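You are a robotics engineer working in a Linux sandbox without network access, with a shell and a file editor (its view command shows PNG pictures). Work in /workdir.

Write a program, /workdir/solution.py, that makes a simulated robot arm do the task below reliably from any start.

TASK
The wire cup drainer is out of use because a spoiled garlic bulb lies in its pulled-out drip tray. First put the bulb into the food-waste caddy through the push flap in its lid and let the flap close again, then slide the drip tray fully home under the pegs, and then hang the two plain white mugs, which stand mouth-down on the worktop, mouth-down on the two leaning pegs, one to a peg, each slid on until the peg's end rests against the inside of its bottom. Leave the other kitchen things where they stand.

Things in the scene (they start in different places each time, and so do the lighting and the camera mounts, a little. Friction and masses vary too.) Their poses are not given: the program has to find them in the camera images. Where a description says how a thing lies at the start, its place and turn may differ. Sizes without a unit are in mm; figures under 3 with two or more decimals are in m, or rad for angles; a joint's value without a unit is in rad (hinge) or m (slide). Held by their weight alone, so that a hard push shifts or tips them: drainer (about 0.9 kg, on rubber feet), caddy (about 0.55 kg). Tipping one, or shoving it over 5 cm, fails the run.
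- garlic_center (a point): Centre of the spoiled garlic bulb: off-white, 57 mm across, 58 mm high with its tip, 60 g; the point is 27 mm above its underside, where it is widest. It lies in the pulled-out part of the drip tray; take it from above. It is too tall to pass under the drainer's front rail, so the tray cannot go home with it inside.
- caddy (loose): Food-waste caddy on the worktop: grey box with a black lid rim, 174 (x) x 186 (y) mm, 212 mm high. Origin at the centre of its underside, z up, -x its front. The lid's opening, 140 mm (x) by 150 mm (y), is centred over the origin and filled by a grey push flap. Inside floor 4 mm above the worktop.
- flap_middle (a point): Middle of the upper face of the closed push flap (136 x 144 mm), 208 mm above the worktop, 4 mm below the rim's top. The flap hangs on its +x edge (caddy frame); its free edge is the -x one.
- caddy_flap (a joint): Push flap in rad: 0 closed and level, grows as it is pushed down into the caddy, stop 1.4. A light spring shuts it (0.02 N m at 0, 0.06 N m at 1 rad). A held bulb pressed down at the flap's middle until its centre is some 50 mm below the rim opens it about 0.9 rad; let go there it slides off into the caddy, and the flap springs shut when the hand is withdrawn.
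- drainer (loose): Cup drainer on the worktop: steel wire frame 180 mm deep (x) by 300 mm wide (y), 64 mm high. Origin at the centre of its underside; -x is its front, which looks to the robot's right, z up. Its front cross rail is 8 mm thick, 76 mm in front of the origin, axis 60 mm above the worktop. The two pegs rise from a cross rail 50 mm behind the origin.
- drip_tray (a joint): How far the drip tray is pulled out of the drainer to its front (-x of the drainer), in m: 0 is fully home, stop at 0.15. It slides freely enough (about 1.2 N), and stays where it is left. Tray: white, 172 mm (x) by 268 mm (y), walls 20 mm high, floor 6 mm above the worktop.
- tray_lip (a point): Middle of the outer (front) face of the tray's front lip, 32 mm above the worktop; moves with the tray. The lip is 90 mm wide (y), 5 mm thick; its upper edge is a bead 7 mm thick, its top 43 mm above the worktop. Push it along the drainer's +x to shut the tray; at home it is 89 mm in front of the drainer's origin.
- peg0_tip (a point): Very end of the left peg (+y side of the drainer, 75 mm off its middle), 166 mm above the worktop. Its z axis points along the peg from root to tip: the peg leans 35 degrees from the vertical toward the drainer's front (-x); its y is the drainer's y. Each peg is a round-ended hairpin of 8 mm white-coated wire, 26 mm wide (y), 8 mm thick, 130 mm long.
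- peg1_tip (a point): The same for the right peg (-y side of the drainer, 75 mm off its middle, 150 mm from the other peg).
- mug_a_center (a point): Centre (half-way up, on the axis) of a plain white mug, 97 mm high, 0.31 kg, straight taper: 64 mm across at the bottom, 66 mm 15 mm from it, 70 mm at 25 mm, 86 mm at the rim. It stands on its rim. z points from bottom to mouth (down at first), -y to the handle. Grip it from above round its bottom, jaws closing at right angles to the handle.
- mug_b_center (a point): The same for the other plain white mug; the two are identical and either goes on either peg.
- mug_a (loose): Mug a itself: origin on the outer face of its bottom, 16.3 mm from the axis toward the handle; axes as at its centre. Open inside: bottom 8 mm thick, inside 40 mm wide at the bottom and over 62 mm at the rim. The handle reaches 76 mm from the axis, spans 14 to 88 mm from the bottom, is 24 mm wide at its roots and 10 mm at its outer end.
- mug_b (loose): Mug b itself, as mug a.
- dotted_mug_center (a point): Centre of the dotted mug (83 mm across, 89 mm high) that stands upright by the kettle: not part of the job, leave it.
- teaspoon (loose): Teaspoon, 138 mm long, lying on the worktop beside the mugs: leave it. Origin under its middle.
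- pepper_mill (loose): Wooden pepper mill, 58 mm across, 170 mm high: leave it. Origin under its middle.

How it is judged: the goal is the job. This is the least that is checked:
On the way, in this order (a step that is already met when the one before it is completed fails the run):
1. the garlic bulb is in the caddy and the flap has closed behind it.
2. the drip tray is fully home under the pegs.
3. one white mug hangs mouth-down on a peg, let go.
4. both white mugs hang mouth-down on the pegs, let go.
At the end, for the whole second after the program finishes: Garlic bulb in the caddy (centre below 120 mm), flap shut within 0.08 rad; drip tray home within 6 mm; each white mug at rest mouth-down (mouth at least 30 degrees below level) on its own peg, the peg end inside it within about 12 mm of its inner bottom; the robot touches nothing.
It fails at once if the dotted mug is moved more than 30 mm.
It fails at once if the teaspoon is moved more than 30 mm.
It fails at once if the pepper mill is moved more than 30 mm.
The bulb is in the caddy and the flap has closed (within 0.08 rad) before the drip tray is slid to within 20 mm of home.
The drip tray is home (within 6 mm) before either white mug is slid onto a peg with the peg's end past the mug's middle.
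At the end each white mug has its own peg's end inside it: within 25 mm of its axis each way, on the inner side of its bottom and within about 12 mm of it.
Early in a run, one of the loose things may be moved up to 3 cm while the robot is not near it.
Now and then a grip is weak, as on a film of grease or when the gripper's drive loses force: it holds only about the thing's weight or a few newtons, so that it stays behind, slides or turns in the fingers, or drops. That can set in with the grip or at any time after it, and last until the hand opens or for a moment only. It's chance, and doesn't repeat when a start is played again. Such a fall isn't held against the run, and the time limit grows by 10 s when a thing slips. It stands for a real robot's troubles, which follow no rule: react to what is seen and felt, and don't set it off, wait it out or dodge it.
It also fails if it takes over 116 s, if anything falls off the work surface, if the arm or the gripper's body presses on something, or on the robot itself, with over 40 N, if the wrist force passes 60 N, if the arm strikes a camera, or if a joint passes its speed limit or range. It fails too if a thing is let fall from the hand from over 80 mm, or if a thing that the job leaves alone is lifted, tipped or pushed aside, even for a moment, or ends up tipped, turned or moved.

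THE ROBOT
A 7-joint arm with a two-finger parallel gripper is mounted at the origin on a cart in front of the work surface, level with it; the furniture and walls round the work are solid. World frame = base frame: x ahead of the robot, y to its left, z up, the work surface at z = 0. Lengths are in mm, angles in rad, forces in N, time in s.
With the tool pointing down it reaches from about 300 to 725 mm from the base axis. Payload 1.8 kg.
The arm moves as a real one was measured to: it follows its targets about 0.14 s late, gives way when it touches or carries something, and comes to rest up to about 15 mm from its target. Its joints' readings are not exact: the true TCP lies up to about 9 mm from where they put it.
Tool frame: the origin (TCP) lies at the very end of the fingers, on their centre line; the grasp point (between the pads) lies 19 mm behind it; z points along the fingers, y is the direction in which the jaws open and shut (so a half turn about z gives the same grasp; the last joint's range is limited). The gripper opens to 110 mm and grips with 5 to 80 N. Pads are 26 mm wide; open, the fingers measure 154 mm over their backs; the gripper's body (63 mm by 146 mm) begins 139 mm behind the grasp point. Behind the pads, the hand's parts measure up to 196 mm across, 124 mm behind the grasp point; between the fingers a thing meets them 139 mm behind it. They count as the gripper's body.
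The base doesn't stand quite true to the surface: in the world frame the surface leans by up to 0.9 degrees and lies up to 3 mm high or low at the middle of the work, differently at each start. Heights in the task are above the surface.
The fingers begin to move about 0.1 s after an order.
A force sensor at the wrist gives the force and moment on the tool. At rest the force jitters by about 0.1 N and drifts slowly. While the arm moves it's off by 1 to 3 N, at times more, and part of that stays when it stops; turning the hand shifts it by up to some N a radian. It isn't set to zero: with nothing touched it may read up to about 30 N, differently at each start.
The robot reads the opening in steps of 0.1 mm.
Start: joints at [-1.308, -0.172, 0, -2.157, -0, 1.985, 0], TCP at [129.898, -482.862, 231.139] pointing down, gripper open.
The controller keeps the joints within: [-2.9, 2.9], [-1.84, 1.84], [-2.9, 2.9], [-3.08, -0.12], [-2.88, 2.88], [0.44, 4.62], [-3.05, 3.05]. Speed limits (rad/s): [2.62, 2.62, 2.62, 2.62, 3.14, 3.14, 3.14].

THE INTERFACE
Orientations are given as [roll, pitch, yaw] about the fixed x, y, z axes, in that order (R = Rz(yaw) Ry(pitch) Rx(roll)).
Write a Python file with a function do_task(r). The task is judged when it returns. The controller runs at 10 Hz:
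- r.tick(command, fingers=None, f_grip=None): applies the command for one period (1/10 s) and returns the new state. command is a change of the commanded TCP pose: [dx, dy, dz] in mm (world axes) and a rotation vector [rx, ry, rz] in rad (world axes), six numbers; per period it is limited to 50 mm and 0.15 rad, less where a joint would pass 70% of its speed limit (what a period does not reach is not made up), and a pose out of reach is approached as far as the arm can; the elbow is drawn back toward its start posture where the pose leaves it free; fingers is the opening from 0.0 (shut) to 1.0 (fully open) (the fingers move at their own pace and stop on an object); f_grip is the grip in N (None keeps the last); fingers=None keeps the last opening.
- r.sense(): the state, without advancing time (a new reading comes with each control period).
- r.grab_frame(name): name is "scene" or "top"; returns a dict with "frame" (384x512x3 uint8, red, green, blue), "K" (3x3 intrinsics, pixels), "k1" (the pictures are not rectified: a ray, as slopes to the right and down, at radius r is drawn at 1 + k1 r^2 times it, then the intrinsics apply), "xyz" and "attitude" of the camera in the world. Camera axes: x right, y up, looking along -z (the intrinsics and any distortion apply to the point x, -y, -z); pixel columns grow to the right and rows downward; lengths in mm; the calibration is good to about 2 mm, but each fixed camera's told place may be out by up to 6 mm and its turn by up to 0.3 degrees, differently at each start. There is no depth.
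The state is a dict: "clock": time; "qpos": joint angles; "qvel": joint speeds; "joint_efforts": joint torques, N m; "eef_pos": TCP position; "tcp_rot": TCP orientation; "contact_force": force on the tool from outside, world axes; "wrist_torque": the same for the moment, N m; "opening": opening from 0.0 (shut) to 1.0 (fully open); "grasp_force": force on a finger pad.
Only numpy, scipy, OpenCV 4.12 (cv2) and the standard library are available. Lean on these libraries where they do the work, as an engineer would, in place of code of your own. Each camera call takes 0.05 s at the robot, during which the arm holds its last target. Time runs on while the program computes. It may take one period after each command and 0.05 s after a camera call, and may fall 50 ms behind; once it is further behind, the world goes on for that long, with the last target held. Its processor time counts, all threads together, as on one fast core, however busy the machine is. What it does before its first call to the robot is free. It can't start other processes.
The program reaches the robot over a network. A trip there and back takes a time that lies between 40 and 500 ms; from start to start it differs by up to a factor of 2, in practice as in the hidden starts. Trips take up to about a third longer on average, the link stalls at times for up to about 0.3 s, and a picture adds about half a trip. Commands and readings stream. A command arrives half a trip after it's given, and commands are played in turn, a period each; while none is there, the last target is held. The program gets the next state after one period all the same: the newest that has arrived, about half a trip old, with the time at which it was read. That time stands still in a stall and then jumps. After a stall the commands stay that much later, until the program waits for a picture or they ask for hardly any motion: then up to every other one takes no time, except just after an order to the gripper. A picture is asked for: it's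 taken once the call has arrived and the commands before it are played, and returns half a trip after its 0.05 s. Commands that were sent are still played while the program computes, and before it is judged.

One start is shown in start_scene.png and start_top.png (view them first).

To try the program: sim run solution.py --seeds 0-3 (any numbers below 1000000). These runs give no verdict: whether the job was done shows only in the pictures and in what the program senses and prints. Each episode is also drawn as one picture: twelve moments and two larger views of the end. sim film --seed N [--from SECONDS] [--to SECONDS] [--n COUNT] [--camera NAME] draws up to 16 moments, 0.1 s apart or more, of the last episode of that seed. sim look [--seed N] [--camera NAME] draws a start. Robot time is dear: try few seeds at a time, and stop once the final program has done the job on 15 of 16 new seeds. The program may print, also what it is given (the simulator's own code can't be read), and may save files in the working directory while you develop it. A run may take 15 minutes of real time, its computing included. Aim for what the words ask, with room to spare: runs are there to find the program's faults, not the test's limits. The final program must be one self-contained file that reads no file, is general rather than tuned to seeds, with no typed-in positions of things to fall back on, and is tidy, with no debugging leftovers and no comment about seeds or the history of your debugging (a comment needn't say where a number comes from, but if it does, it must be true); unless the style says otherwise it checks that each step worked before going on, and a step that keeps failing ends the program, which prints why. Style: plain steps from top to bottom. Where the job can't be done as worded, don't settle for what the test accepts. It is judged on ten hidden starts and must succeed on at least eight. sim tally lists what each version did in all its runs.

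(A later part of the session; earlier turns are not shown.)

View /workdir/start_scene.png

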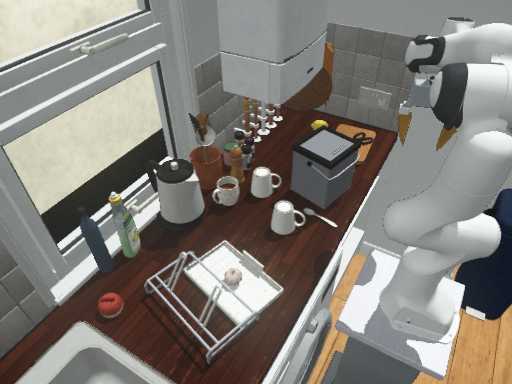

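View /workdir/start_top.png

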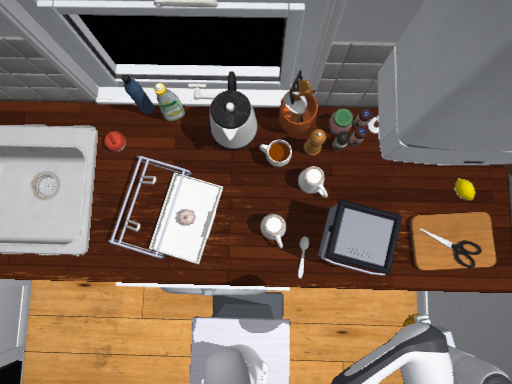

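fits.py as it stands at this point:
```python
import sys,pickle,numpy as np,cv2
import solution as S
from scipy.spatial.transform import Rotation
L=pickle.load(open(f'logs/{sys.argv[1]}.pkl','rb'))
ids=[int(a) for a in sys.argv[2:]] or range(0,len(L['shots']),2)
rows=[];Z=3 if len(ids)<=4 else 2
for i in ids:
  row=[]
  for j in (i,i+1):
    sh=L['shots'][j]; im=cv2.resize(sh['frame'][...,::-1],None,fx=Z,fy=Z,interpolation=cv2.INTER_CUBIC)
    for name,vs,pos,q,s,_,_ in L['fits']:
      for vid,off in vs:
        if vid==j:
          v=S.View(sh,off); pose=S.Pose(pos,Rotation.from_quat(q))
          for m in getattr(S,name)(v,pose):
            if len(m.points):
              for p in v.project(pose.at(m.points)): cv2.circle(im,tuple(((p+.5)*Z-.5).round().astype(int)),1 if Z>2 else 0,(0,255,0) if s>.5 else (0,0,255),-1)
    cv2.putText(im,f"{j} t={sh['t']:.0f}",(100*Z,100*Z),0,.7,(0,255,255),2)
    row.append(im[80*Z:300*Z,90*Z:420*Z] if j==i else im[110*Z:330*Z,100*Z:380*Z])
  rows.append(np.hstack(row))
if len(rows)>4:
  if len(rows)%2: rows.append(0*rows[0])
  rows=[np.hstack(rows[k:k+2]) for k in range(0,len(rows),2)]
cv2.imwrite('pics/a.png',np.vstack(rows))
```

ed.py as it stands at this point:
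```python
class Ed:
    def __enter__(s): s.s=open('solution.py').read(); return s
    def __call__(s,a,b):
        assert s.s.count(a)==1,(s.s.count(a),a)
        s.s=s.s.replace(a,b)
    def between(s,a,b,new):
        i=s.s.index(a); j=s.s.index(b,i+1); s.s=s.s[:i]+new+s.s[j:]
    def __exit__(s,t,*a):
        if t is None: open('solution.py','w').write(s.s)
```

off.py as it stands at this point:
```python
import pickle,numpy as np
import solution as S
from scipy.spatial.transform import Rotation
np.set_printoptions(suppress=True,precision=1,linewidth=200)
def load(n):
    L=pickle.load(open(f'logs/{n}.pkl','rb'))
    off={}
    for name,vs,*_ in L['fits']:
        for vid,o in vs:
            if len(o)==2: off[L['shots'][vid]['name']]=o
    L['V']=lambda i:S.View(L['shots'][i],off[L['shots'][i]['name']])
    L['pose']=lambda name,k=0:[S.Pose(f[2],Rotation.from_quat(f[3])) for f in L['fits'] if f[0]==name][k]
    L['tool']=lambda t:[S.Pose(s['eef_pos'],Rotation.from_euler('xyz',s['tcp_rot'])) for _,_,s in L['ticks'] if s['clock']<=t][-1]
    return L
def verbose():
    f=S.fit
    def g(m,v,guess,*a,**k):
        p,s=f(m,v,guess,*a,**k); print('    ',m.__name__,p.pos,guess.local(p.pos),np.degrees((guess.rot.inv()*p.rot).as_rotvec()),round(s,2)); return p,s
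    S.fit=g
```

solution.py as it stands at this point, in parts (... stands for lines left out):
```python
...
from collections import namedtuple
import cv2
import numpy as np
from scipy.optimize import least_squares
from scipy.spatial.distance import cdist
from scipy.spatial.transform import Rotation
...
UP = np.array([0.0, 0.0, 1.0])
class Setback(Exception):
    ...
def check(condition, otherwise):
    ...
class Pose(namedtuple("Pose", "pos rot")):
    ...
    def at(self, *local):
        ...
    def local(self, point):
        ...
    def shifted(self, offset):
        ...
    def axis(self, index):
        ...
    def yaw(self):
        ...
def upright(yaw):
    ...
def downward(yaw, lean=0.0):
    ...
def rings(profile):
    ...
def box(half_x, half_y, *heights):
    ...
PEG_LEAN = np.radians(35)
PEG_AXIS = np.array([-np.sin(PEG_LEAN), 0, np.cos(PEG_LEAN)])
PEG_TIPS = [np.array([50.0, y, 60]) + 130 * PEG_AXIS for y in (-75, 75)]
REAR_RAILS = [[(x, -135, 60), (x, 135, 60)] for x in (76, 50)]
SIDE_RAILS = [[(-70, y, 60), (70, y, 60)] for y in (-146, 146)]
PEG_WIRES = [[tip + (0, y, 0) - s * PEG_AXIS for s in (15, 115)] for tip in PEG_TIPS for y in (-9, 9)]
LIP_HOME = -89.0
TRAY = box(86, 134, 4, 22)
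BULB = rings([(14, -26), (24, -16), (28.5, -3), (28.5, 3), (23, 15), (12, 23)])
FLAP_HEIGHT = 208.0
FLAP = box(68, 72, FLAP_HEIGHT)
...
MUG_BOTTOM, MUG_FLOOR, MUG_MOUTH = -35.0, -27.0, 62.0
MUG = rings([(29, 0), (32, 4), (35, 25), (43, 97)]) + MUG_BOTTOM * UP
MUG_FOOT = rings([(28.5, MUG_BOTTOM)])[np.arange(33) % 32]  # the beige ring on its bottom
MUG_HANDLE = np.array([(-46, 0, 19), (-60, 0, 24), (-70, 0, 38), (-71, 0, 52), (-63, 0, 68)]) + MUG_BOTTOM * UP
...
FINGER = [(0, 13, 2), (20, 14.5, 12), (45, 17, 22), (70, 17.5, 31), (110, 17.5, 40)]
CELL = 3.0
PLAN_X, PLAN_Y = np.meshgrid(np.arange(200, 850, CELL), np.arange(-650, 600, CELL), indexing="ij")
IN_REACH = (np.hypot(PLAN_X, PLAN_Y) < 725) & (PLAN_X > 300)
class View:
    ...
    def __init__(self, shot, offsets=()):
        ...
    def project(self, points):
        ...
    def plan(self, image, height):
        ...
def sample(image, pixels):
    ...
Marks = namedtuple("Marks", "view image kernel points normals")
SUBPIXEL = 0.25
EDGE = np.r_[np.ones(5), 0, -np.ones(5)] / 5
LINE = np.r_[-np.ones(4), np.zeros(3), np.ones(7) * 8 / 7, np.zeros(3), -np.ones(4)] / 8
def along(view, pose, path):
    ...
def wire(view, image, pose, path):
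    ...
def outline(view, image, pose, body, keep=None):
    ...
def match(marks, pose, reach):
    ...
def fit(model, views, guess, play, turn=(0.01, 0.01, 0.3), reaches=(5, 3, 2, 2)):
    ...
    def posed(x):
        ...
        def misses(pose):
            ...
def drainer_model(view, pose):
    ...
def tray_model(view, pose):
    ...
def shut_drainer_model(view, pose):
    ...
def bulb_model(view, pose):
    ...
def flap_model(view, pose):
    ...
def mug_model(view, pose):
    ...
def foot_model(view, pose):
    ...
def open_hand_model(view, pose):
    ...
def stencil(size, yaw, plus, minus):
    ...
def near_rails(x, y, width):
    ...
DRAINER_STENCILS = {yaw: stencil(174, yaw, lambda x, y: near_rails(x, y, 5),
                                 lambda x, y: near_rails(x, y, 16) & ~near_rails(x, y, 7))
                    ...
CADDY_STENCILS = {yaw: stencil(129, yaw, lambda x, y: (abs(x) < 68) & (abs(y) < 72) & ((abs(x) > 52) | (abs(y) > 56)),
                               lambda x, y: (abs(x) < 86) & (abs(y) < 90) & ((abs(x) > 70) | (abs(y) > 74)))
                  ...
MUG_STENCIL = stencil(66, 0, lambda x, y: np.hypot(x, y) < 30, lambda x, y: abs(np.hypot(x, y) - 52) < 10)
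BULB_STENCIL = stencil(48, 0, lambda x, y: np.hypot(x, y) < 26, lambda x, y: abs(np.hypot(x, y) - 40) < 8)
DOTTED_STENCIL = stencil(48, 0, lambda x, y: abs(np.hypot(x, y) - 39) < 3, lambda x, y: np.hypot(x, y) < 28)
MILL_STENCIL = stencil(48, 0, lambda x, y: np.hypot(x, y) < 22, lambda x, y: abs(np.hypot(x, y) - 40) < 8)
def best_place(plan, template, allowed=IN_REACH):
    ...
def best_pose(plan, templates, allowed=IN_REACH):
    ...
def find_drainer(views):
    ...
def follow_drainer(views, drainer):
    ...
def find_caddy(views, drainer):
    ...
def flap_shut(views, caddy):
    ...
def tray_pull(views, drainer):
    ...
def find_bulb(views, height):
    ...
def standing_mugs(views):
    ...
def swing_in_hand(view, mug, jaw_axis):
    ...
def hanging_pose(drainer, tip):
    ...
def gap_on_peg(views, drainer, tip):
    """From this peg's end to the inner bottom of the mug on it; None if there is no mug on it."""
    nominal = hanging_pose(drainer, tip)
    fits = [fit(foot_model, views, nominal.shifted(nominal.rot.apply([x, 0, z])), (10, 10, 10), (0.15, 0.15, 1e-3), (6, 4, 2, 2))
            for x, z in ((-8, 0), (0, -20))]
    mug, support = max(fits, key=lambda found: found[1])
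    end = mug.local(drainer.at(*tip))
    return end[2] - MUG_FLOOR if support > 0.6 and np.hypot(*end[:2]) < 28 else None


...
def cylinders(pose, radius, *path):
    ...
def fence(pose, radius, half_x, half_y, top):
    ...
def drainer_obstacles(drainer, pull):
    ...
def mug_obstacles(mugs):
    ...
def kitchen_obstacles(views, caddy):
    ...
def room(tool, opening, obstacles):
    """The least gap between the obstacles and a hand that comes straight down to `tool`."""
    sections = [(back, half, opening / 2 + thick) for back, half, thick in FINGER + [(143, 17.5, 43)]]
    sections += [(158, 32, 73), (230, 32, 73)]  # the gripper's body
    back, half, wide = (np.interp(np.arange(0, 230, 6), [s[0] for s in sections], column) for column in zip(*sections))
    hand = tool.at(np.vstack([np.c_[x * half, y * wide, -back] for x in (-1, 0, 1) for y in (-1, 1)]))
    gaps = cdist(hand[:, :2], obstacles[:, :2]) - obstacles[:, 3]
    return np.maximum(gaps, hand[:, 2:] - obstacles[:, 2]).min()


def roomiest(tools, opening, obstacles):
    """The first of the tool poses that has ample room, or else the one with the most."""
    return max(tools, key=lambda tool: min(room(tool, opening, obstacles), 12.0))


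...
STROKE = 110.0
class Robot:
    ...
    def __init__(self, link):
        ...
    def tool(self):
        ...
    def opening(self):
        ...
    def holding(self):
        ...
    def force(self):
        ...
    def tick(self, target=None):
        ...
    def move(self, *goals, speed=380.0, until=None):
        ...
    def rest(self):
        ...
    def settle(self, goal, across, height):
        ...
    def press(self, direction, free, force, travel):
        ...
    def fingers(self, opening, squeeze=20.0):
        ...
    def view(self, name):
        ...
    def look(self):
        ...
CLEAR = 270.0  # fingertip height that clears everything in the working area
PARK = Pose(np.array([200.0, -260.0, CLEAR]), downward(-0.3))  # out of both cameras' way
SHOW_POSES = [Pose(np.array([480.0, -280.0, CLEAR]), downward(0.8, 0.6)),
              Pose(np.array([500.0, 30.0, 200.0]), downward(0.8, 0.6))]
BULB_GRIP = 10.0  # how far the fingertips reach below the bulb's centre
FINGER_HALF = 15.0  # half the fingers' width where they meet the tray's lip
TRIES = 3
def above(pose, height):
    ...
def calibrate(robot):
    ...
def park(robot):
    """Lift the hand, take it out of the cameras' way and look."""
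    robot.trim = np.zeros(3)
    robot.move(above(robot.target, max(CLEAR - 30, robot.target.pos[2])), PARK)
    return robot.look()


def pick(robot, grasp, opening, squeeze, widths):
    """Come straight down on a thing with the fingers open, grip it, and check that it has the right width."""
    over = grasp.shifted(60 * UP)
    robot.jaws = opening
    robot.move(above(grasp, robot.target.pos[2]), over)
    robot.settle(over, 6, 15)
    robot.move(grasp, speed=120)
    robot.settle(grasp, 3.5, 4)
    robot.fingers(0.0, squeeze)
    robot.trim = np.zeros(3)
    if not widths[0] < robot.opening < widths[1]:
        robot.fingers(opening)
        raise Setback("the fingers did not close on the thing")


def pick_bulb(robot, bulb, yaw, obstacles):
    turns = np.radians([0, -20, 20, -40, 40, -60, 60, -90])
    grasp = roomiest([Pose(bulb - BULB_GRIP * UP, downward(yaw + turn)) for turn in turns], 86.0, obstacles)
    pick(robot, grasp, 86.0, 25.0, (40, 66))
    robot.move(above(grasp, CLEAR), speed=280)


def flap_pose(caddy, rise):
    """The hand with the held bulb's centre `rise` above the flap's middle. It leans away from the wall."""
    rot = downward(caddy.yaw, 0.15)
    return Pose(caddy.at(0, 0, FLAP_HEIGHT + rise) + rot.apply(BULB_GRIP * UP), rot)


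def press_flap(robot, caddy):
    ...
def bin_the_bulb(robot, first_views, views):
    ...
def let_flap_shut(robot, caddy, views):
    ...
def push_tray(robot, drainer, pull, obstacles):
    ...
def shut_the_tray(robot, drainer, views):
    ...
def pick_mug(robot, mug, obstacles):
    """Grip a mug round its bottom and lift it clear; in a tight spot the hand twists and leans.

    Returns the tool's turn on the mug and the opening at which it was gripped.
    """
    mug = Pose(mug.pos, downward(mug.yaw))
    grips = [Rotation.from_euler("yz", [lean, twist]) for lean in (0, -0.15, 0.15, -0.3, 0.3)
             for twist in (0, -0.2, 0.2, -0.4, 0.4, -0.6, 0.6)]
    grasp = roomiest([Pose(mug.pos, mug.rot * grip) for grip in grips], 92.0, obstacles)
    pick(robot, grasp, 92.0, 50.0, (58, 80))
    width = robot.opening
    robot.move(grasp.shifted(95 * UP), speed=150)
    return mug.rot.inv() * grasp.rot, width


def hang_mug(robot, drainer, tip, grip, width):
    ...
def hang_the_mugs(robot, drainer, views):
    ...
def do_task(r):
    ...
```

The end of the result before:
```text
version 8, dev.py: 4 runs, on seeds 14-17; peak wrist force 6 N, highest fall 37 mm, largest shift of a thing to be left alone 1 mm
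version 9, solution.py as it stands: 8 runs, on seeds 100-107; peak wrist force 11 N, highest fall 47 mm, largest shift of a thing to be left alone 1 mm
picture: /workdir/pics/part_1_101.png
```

```bash
cd /workdir; rm -f logs/*.txt; (cat solution.py tail.py; echo '
def pick(*a): raise RuntimeError("stop")') > dev_short.py; sim run dev_short.py --seeds 101 | tail -3; cat logs/*.txt; n=$(basename logs/*.txt .txt); python3 fits.py $n 0 2; echo $n
```

View /workdir/pics/a.png

```text
    log 337.711 t 8.0 []
seed 101 drawn, picture: /workdir/pics/film_47_101.png
1 run
   0.0 > calibrate
   4.5     fit open_hand_model #0 [473.5 -276.0 260.6 yaw 45 tilt 33] 1.00 d=[-1.4  3.9 -3.2]
   4.5     fit open_hand_model #1 [478.3 -276.5 258.9 yaw 45 tilt 33] 0.91 d=[ 3.4  3.3 -4.9]
   8.0     fit open_hand_model #2 [502.9 31.2 192.5 yaw 46 tilt 35] 0.97 d=[-1.9  0.5 -4.6]
   8.0     fit open_hand_model #3 [505.2 35.2 193.6 yaw 46 tilt 35] 0.81 d=[ 0.5  4.5 -3.6]
   8.0     fit drainer_model #0 [586.4 328.4 -0.4 yaw 74 tilt 1] 0.97 d=[-0.6  0.4 -0.4]
   8.0     fit tray_model #0 [553.4 210.7 0.8 yaw 74 tilt 1] 1.00 d=[-0.1 -0.2  0. ]
   8.0   tray_pull = 122.22
   8.0     fit bulb_model #2 [534.3 234.7 26.5 yaw -0 tilt 0] 0.75 d=[ 1.3  2.7 -1.2]
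   8.0   find_bulb = [534.3 234.7  26.5]
   8.0 > pick_bulb
   8.0   roomiest = [534.3 234.7 16.5 yaw -16 tilt 0]
337.711
```

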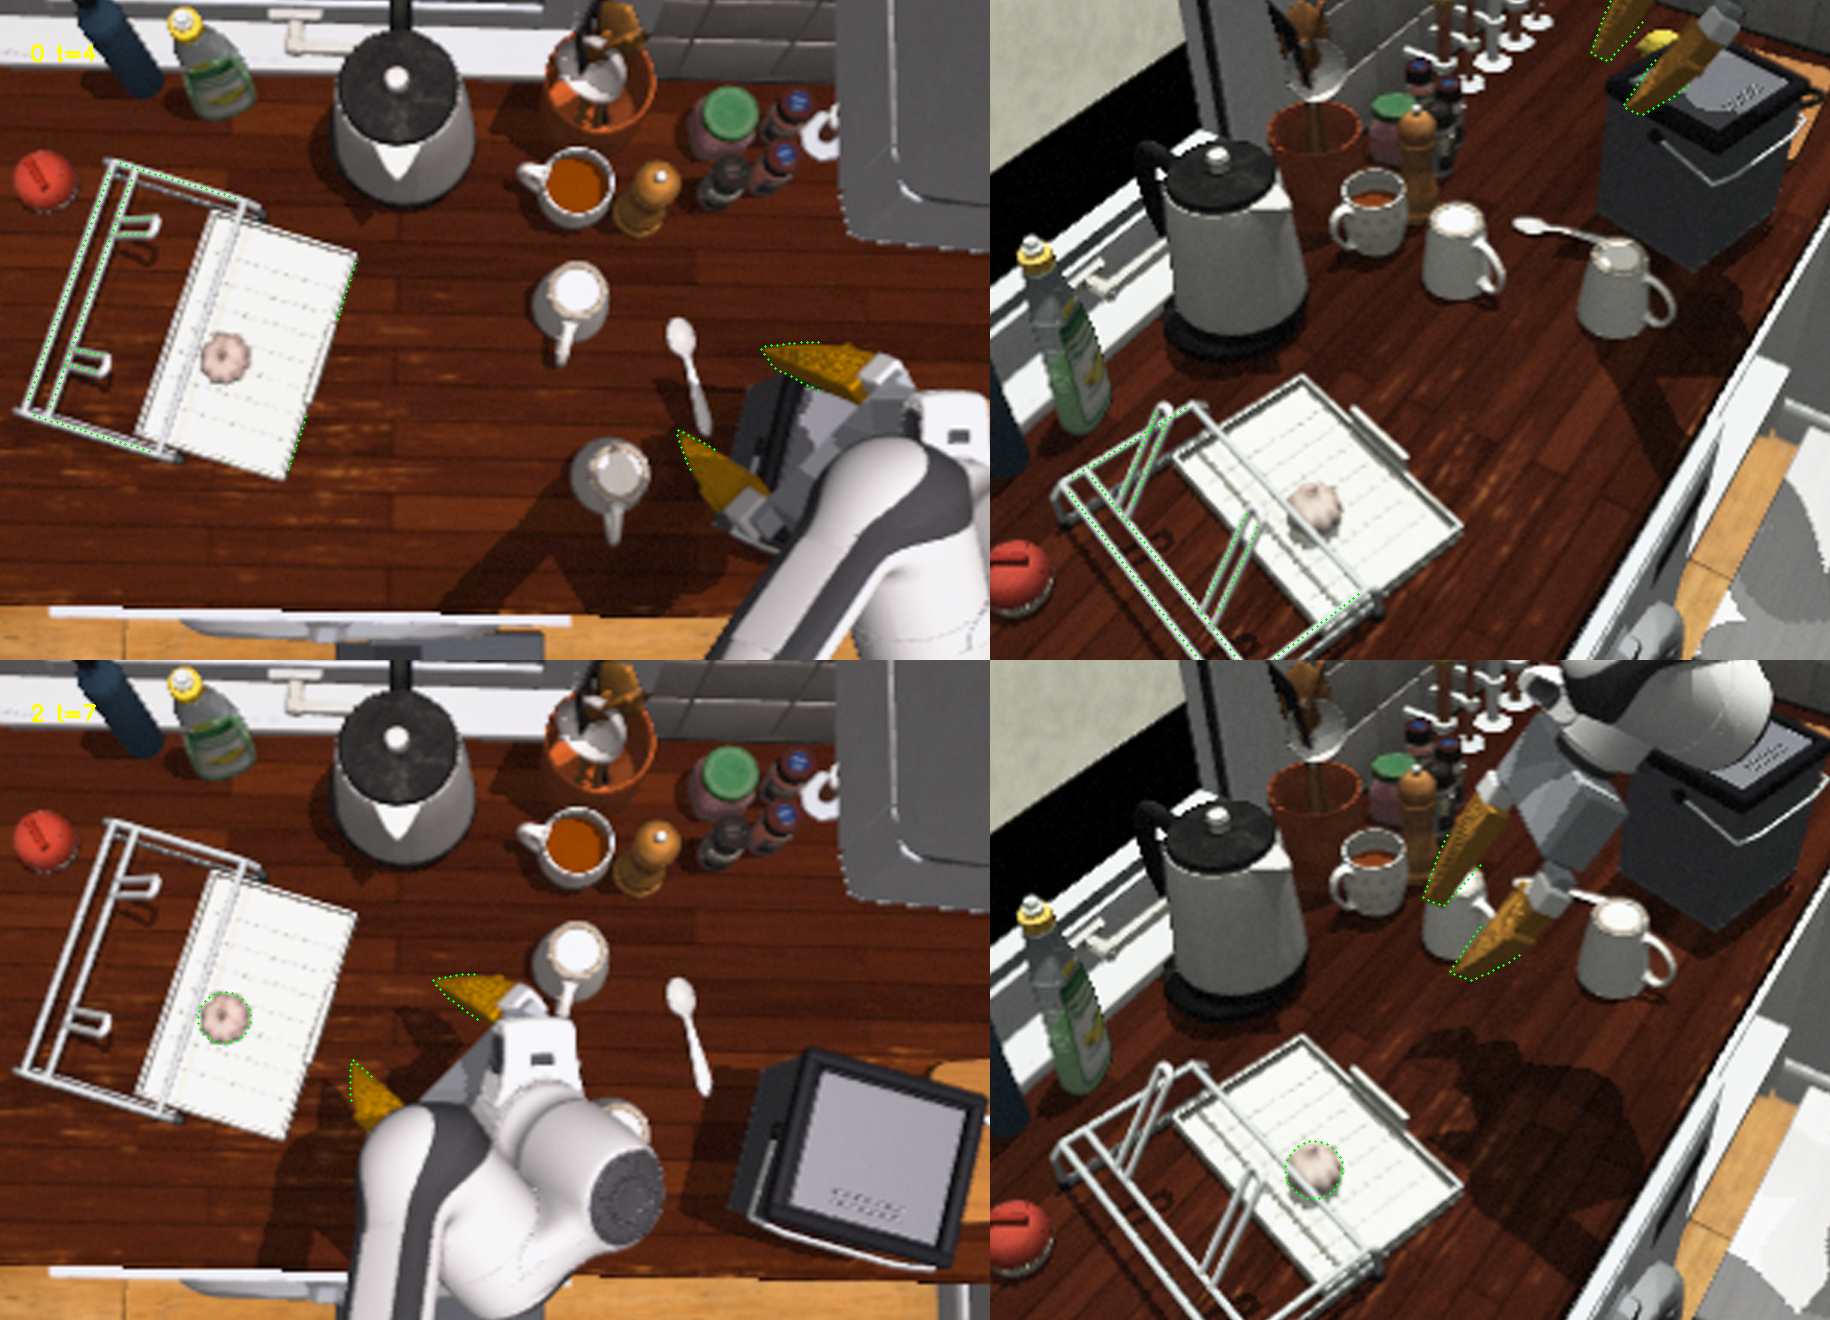

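```bash
cd /workdir; python3 - <<'E'
from ed import Ed
with Ed() as e:
    e('''    """The least gap between the obstacles and a hand that comes straight down to `tool`."""''','''    """The least gap between the obstacles and a hand that comes straight down to `tool` and shuts."""''')
    e("    back, half, wide = (np.interp(np.arange(0, 230, 6), [s[0] for s in sections], column) for column in zip(*sections))\n    hand = tool.at(np.vstack([np.c_[x * half, y * wide, -back] for x in (-1, 0, 1) for y in (-1, 1)]))",
      "    columns = np.transpose(sections)\n    back, half, wide = (np.interp(np.arange(0, 230, 6), columns[0], column) for column in columns)\n    hand = tool.at(np.vstack([np.c_[x * half, y * wide, -back] for x in (-1, 0, 1) for y in np.linspace(-1, 1, 17)]))")
    e("    return max(tools, key=lambda tool: min(room(tool, opening, obstacles), 12.0))",'''    rooms = []
    for tool in tools:
        rooms.append(room(tool, opening, obstacles))
        if rooms[-1] > 12:
            break
    return tools[np.argmax(rooms)]''')
    e.between("def pick(robot","def flap_pose",'''def pick(robot, grasp, opening, squeeze, widths, lift, heaviest):
    """Come straight down on a thing, grip it and lift it by `lift`, checking its width and its weight.

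    Returns the opening at which it was gripped.
    """
    over = grasp.shifted(60 * UP)
    robot.jaws = opening
    robot.move(above(grasp, robot.target.pos[2]), over)
    robot.settle(over, 6, 15)
    robot.move(grasp, speed=120)
    robot.settle(grasp, 3.5, 4)
    free = robot.force
    robot.fingers(0.0, squeeze)
    robot.trim, width = np.zeros(3), robot.opening
    if not widths[0] < width < widths[1]:
        robot.fingers(opening)
        raise Setback("the fingers did not close on the thing")
    robot.move(grasp.shifted(lift), speed=150)
    robot.rest()
    if robot.holding and (free - robot.force)[2] > heaviest:
        robot.move(grasp, speed=100)
        robot.fingers(opening)
        raise Setback("the thing is caught on something")
    return width


def pick_bulb(robot, bulb, yaw, obstacles):
    """Close to the drainer's front rail the hand leans, and draws the bulb out from under it."""
    rots = [downward(yaw + turn, lean) for turn in np.radians([0, -20, 20, -40, 40, -60, 60, -90]) for lean in (0, 0.3)]
    grasp = roomiest([Pose(bulb + rot.apply(BULB_GRIP * UP), rot) for rot in rots], 86.0, obstacles)
    pick(robot, grasp, 86.0, 25.0, widths=(40, 66), lift=-50 * grasp.axis(2), heaviest=3.5)
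    robot.move(above(robot.target, CLEAR))


''')
    e('''    pick(robot, grasp, 92.0, 50.0, (58, 80))
    width = robot.opening
    robot.move(grasp.shifted(95 * UP), speed=150)
''','''    width = pick(robot, grasp, 92.0, 50.0, widths=(58, 80), lift=95 * UP, heaviest=7.0)
''')
    e('''    fits = [fit(foot_model, views, nominal.shifted(nominal.rot.apply([x, 0, z])), (10, 10, 10), (0.15, 0.15, 1e-3), (6, 4, 2, 2))
            for x, z in ((-8, 0), (0, -20))]''','''    guesses = [Pose(nominal.at(x, 0, z), nominal.rot) for x, z in ((-8, 0), (0, -20))]
    fits = [fit(foot_model, views, guess, (10, 10, 10), (0.15, 0.15, 1e-3), (6, 4, 2, 2)) for guess in guesses]''')
E
python3 - <<'E'
from off import *
import glob
for f in sorted(glob.glob('logs/3*.pkl')):
    L=load(f[5:-4]);V=L['V'];dr=L['pose']('drainer_model');b=L['pose']('bulb_model').pos
    ob=S.drainer_obstacles(dr,S.tray_pull([V(0)],dr))
    rots=[S.downward(dr.yaw+t,l) for t in np.radians([0,-20,20,-40,40,-60,60,-90]) for l in (0,.3)]
    T=[S.Pose(b+r.apply(10*S.UP),r) for r in rots]; g=S.roomiest(T,86,ob)
    print(f,dr.local(b),[t is g for t in T].index(True),round(S.room(g,86,ob)),round(S.room(T[0],86,ob)),round(S.room(T[-2],86,ob)))
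E
sim run solution.py --seeds 101,108-114 | grep -v drawn
```

```text
logs/337.711.pkl [-104.5   24.6   26.1] 1 10 8 -3
logs/344.616.pkl [-141.3   38.3   24.9] 0 30 30 -2
logs/344.946.pkl [-137.7  -76.1   25. ] 7 8 4 -2
logs/347.363.pkl [-124.8  -39.2   27.6] 0 27 27 -3
logs/354.465.pkl [-136.9   47.6   27.8] 0 25 25 -3
logs/355.223.pkl [-149.4  -55.9   32. ] 0 20 20 6
logs/355.639.pkl [-127.5   53.5   26.1] 0 20 20 -3
logs/357.996.pkl [-129.6  -22.1   25.8] 0 33 33 -4
logs/360.606.pkl [-143.3   14.7   32.6] 0 46 46 0
logs/361.290.pkl [-134.5   11.4   30.8] 0 37 37 -2
logs/367.163.pkl [-131.2  -37.6   25.9] 0 31 31 -3
logs/369.439.pkl [-138.5   65.4   32.9] 0 14 14 -3
logs/370.714.pkl [-131.1   14.9   29.4] 0 33 33 -3
logs/378.287.pkl [-126.8   39.5   26.7] 0 30 30 -3
logs/382.416.pkl [-149.1   20.    26.4] 0 44 44 3
logs/391.167.pkl [-136.1   10.7   29.2] 0 38 38 -3
logs/393.051.pkl [-129.2  -70.    25.6] 3 10 9 -2
seed 101: ran (89.59 s, 1.0 s of it while the program computed)
  peaks (forces smoothed over 0.04 s; joint_speed as a share of its limit): {'wrist_N': 5.11, 'joint_speed': 0.37}
  printed:
    Done: bulb in the caddy, tray home, both mugs on the pegs.
seed 108: ran (86.93 s, 1.24 s of it while the program computed)
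  peaks (forces smoothed over 0.04 s; joint_speed as a share of its limit): {'wrist_N': 5.29, 'joint_speed': 0.4}
  printed:
    Done: bulb in the caddy, tray home, both mugs on the pegs.
seed 109: ran (83.73 s, 1.12 s of it while the program computed)
  peaks (forces smoothed over 0.04 s; joint_speed as a share of its limit): {'wrist_N': 5.13, 'joint_speed': 0.54}
  printed:
    Done: bulb in the caddy, tray home, both mugs on the pegs.
seed 110: ran (81.83 s, 1.23 s of it while the program computed)
  peaks (forces smoothed over 0.04 s; joint_speed as a share of its limit): {'wrist_N': 5.05, 'joint_speed': 0.41}
  printed:
    Done: bulb in the caddy, tray home, both mugs on the pegs.
seed 111: ran (82.33 s, 1.34 s of it while the program computed)
  peaks (forces smoothed over 0.04 s; joint_speed as a share of its limit): {'wrist_N': 5.55, 'joint_speed': 0.54}
  printed:
    Done: bulb in the caddy, tray home, both mugs on the pegs.
seed 112: ran (80.55 s, 1.28 s of it while the program computed)
  peaks (forces smoothed over 0.04 s; joint_speed as a share of its limit): {'wrist_N': 5.47, 'joint_speed': 0.42}
  printed:
    Done: bulb in the caddy, tray home, both mugs on the pegs.
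seed 113: ran (92.91 s, 1.56 s of it while the program computed)
  peaks (forces smoothed over 0.04 s; joint_speed as a share of its limit): {'wrist_N': 5.4, 'joint_speed': 0.49}
  printed:
    Setback: the mug slipped from the fingers
    Done: bulb in the caddy, tray home, both mugs on the pegs.
seed 114: ran (78.5 s, 1.34 s of it while the program computed)
  peaks (forces smoothed over 0.04 s; joint_speed as a share of its limit): {'wrist_N': 5.11, 'joint_speed': 0.38}
  printed:
    Done: bulb in the caddy, tray home, both mugs on the pegs.
8 run
```

```bash
cd /workdir; sim run solution.py --seeds 115-123 | grep -v drawn; sim tally | tail -2; python3 - <<'E'
import glob,cv2,numpy as np,os
T=[]
for s in range(108,124):
    f=max(glob.glob(f'pics/film_*_{s}.png'),key=os.path.getmtime); im=cv2.imread(f)
    t=np.hstack([im[810:1020,90:490],im[840:1050,700:1060][:, :]]) ; t=np.hstack([im[800:1040,90:490],im[860:1100,720:960]]).copy()
    cv2.putText(t,str(s),(3,18),0,.6,(0,255,255),2); T.append(t)
T+= [0*T[0]]*2
cv2.imwrite('pics/a.png',np.vstack([np.hstack(T[i:i+3]) for i in range(0,18,3)]))
E
```

View /workdir/pics/a.png

```text
seed 115: ran (81.43 s, 0.96 s of it while the program computed)
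  peaks (forces smoothed over 0.04 s; joint_speed as a share of its limit): {'wrist_N': 4.68, 'joint_speed': 0.39}
  printed:
    Done: bulb in the caddy, tray home, both mugs on the pegs.
seed 116: ran (79.33 s, 1.27 s of it while the program computed)
  peaks (forces smoothed over 0.04 s; joint_speed as a share of its limit): {'wrist_N': 5.63, 'joint_speed': 0.39}
  printed:
    Done: bulb in the caddy, tray home, both mugs on the pegs.
seed 117: ran (82.48 s, 1.15 s of it while the program computed)
  peaks (forces smoothed over 0.04 s; joint_speed as a share of its limit): {'wrist_N': 5.76, 'joint_speed': 0.44}
  printed:
    Done: bulb in the caddy, tray home, both mugs on the pegs.
seed 118: ran (86.61 s, 1.03 s of it while the program computed)
  peaks (forces smoothed over 0.04 s; joint_speed as a share of its limit): {'wrist_N': 5.67, 'joint_speed': 0.41}
  printed:
    Done: bulb in the caddy, tray home, both mugs on the pegs.
seed 119: ran (84.69 s, 1.09 s of it while the program computed)
  peaks (forces smoothed over 0.04 s; joint_speed as a share of its limit): {'wrist_N': 5.76, 'joint_speed': 0.42}
  printed:
    Done: bulb in the caddy, tray home, both mugs on the pegs.
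seed 120: ran (93.96 s, 1.41 s of it while the program computed)
  peaks (forces smoothed over 0.04 s; joint_speed as a share of its limit): {'wrist_N': 4.79, 'joint_speed': 0.38}
  printed:
    Setback: the mug slipped from the fingers
    Done: bulb in the caddy, tray home, both mugs on the pegs.
seed 121: ran (80.03 s, 1.24 s of it while the program computed)
  peaks (forces smoothed over 0.04 s; joint_speed as a share of its limit): {'wrist_N': 5.16, 'joint_speed': 0.43}
  printed:
    Done: bulb in the caddy, tray home, both mugs on the pegs.
seed 122: ran (89.24 s, 1.29 s of it while the program computed)
  peaks (forces smoothed over 0.04 s; joint_speed as a share of its limit): {'wrist_N': 4.92, 'joint_speed': 0.5}
  printed:
    Setback: the mug slipped from the fingers
    Done: bulb in the caddy, tray home, both mugs on the pegs.
seed 123: ran (82.52 s, 1.51 s of it while the program computed)
  peaks (forces smoothed over 0.04 s; joint_speed as a share of its limit): {'wrist_N': 5.41, 'joint_speed': 0.39}
  printed:
    Done: bulb in the caddy, tray home, both mugs on the pegs.
9 run
version 10, dev_short.py: 1 runs, on seeds 101; peak wrist force 2 N, highest fall 0 mm, largest shift of a thing to be left alone 1 mm
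version 11, solution.py as it stands: 17 runs, on seeds 101,108-123; peak wrist force 6 N, highest fall 49 mm, largest shift of a thing to be left alone 1 mm
```

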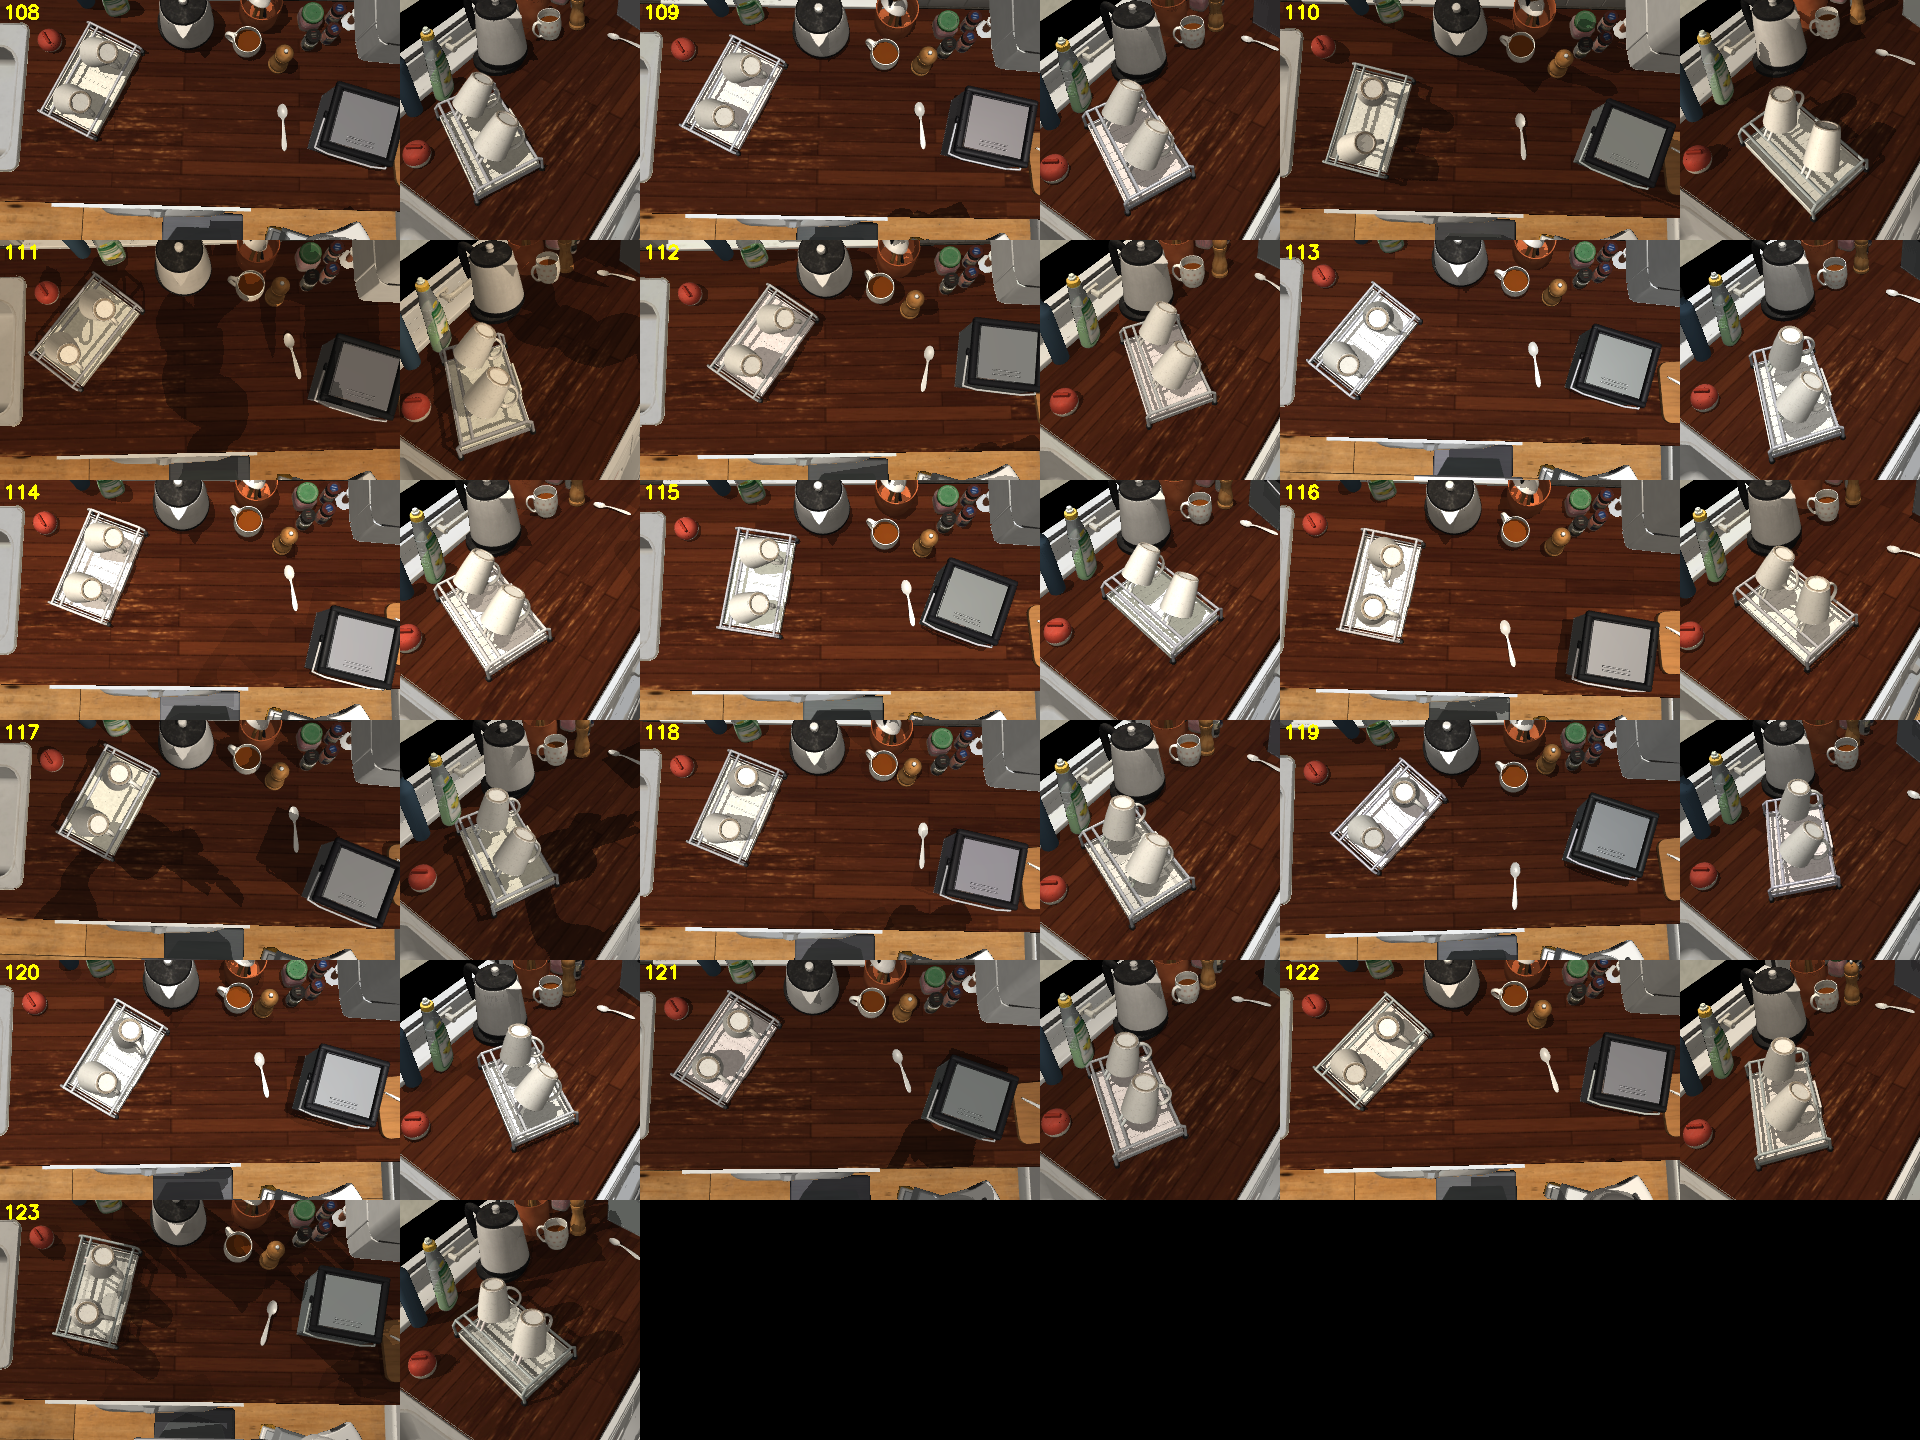

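```bash
cd /workdir; for s in 113 120 122; do sim film --seed $s --from 42 --to 78 --n 16; done; sim film --seed 116 --from 77.5 --to 79.3 --n 8;  sim film --seed 119 --from 82.9 --to 84.6 --n 8; python3 - <<'E'
import glob,cv2,os,numpy as np
g=lambda s:cv2.imread(max(glob.glob(f'pics/part_*_{s}.png'),key=os.path.getmtime))
T=[g(s) for s in (113,120,122)]; print(T[0].shape)
cv2.imwrite('pics/a.png',np.vstack(T))
for s in (116,119):
    im=g(s).astype(int); h,w=im.shape[0]//2,im.shape[1]//4
    F=[im[r*h:(r+1)*h,c*w:(c+1)*w][h//2:,:w*6//10] for r in range(2) for c in range(4)]
    print(s,im.shape,[int((abs(f-F[-1]).max(2)>25).sum()) for f in F])
E
```

View /workdir/pics/a.png

```text
picture: /workdir/pics/part_2_113.png
picture: /workdir/pics/part_3_120.png
picture: /workdir/pics/part_4_122.png
picture: /workdir/pics/part_5_116.png
picture: /workdir/pics/part_6_119.png
(900, 1200, 3)
116 (900, 1200, 3) [38500, 39881, 40145, 39223, 37839, 39105, 39886, 0]
119 (900, 1200, 3) [38441, 39867, 39851, 38783, 37880, 39391, 39693, 0]
```

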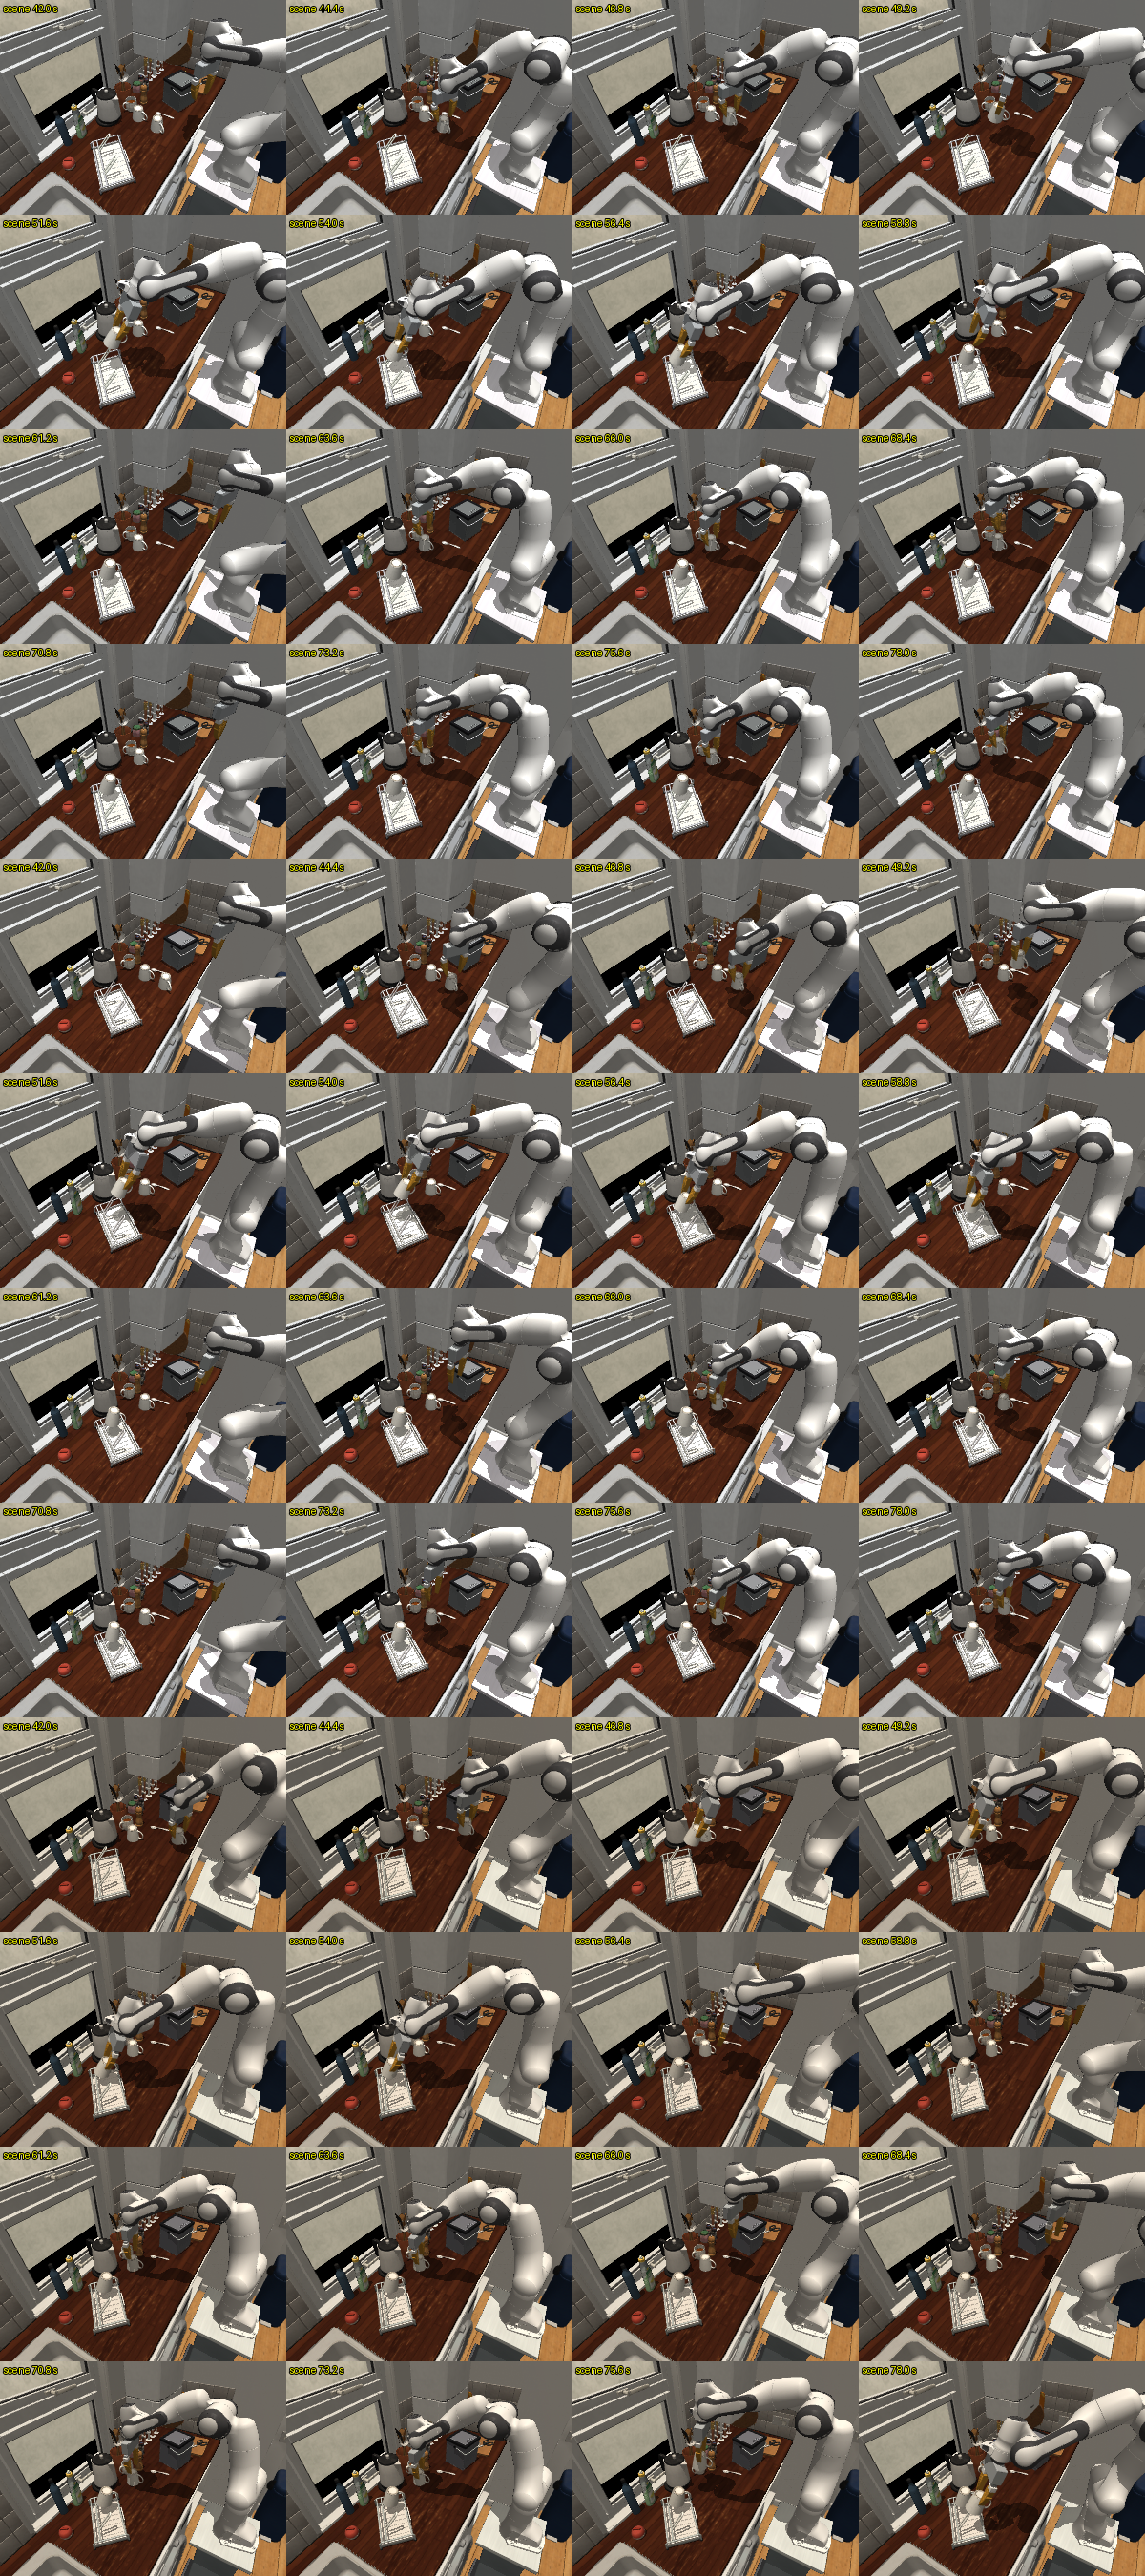

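```bash
cd /workdir; python3 - <<'E'
import glob,cv2,os,numpy as np
g=lambda s:cv2.imread(max(glob.glob(f'pics/part_*_{s}.png'),key=os.path.getmtime))
for s in (116,119):
    im=g(s).astype(int); h,w=300,400
    F=[im[r*h:(r+1)*h,c*w:(c+1)*w][150:,:230] for r in range(3) for c in range(3)][:8]
    print(s,[int((abs(f-F[-1]).max(2)>25).sum()) for f in F], [int(f.mean()) for f in F])
E
grep -n -i -e seed -e debug -e 'open(' -e pickle solution.py; sim tally | tail -1
```

```text
116 [0, 0, 0, 0, 0, 0, 0, 0] [88, 88, 88, 88, 88, 88, 88, 88]
119 [0, 0, 0, 0, 0, 0, 0, 0] [77, 77, 77, 77, 77, 77, 77, 77]
version 11, solution.py as it stands: 17 runs, on seeds 101,108-123; peak wrist force 6 N, highest fall 49 mm, largest shift of a thing to be left alone 1 mm
```

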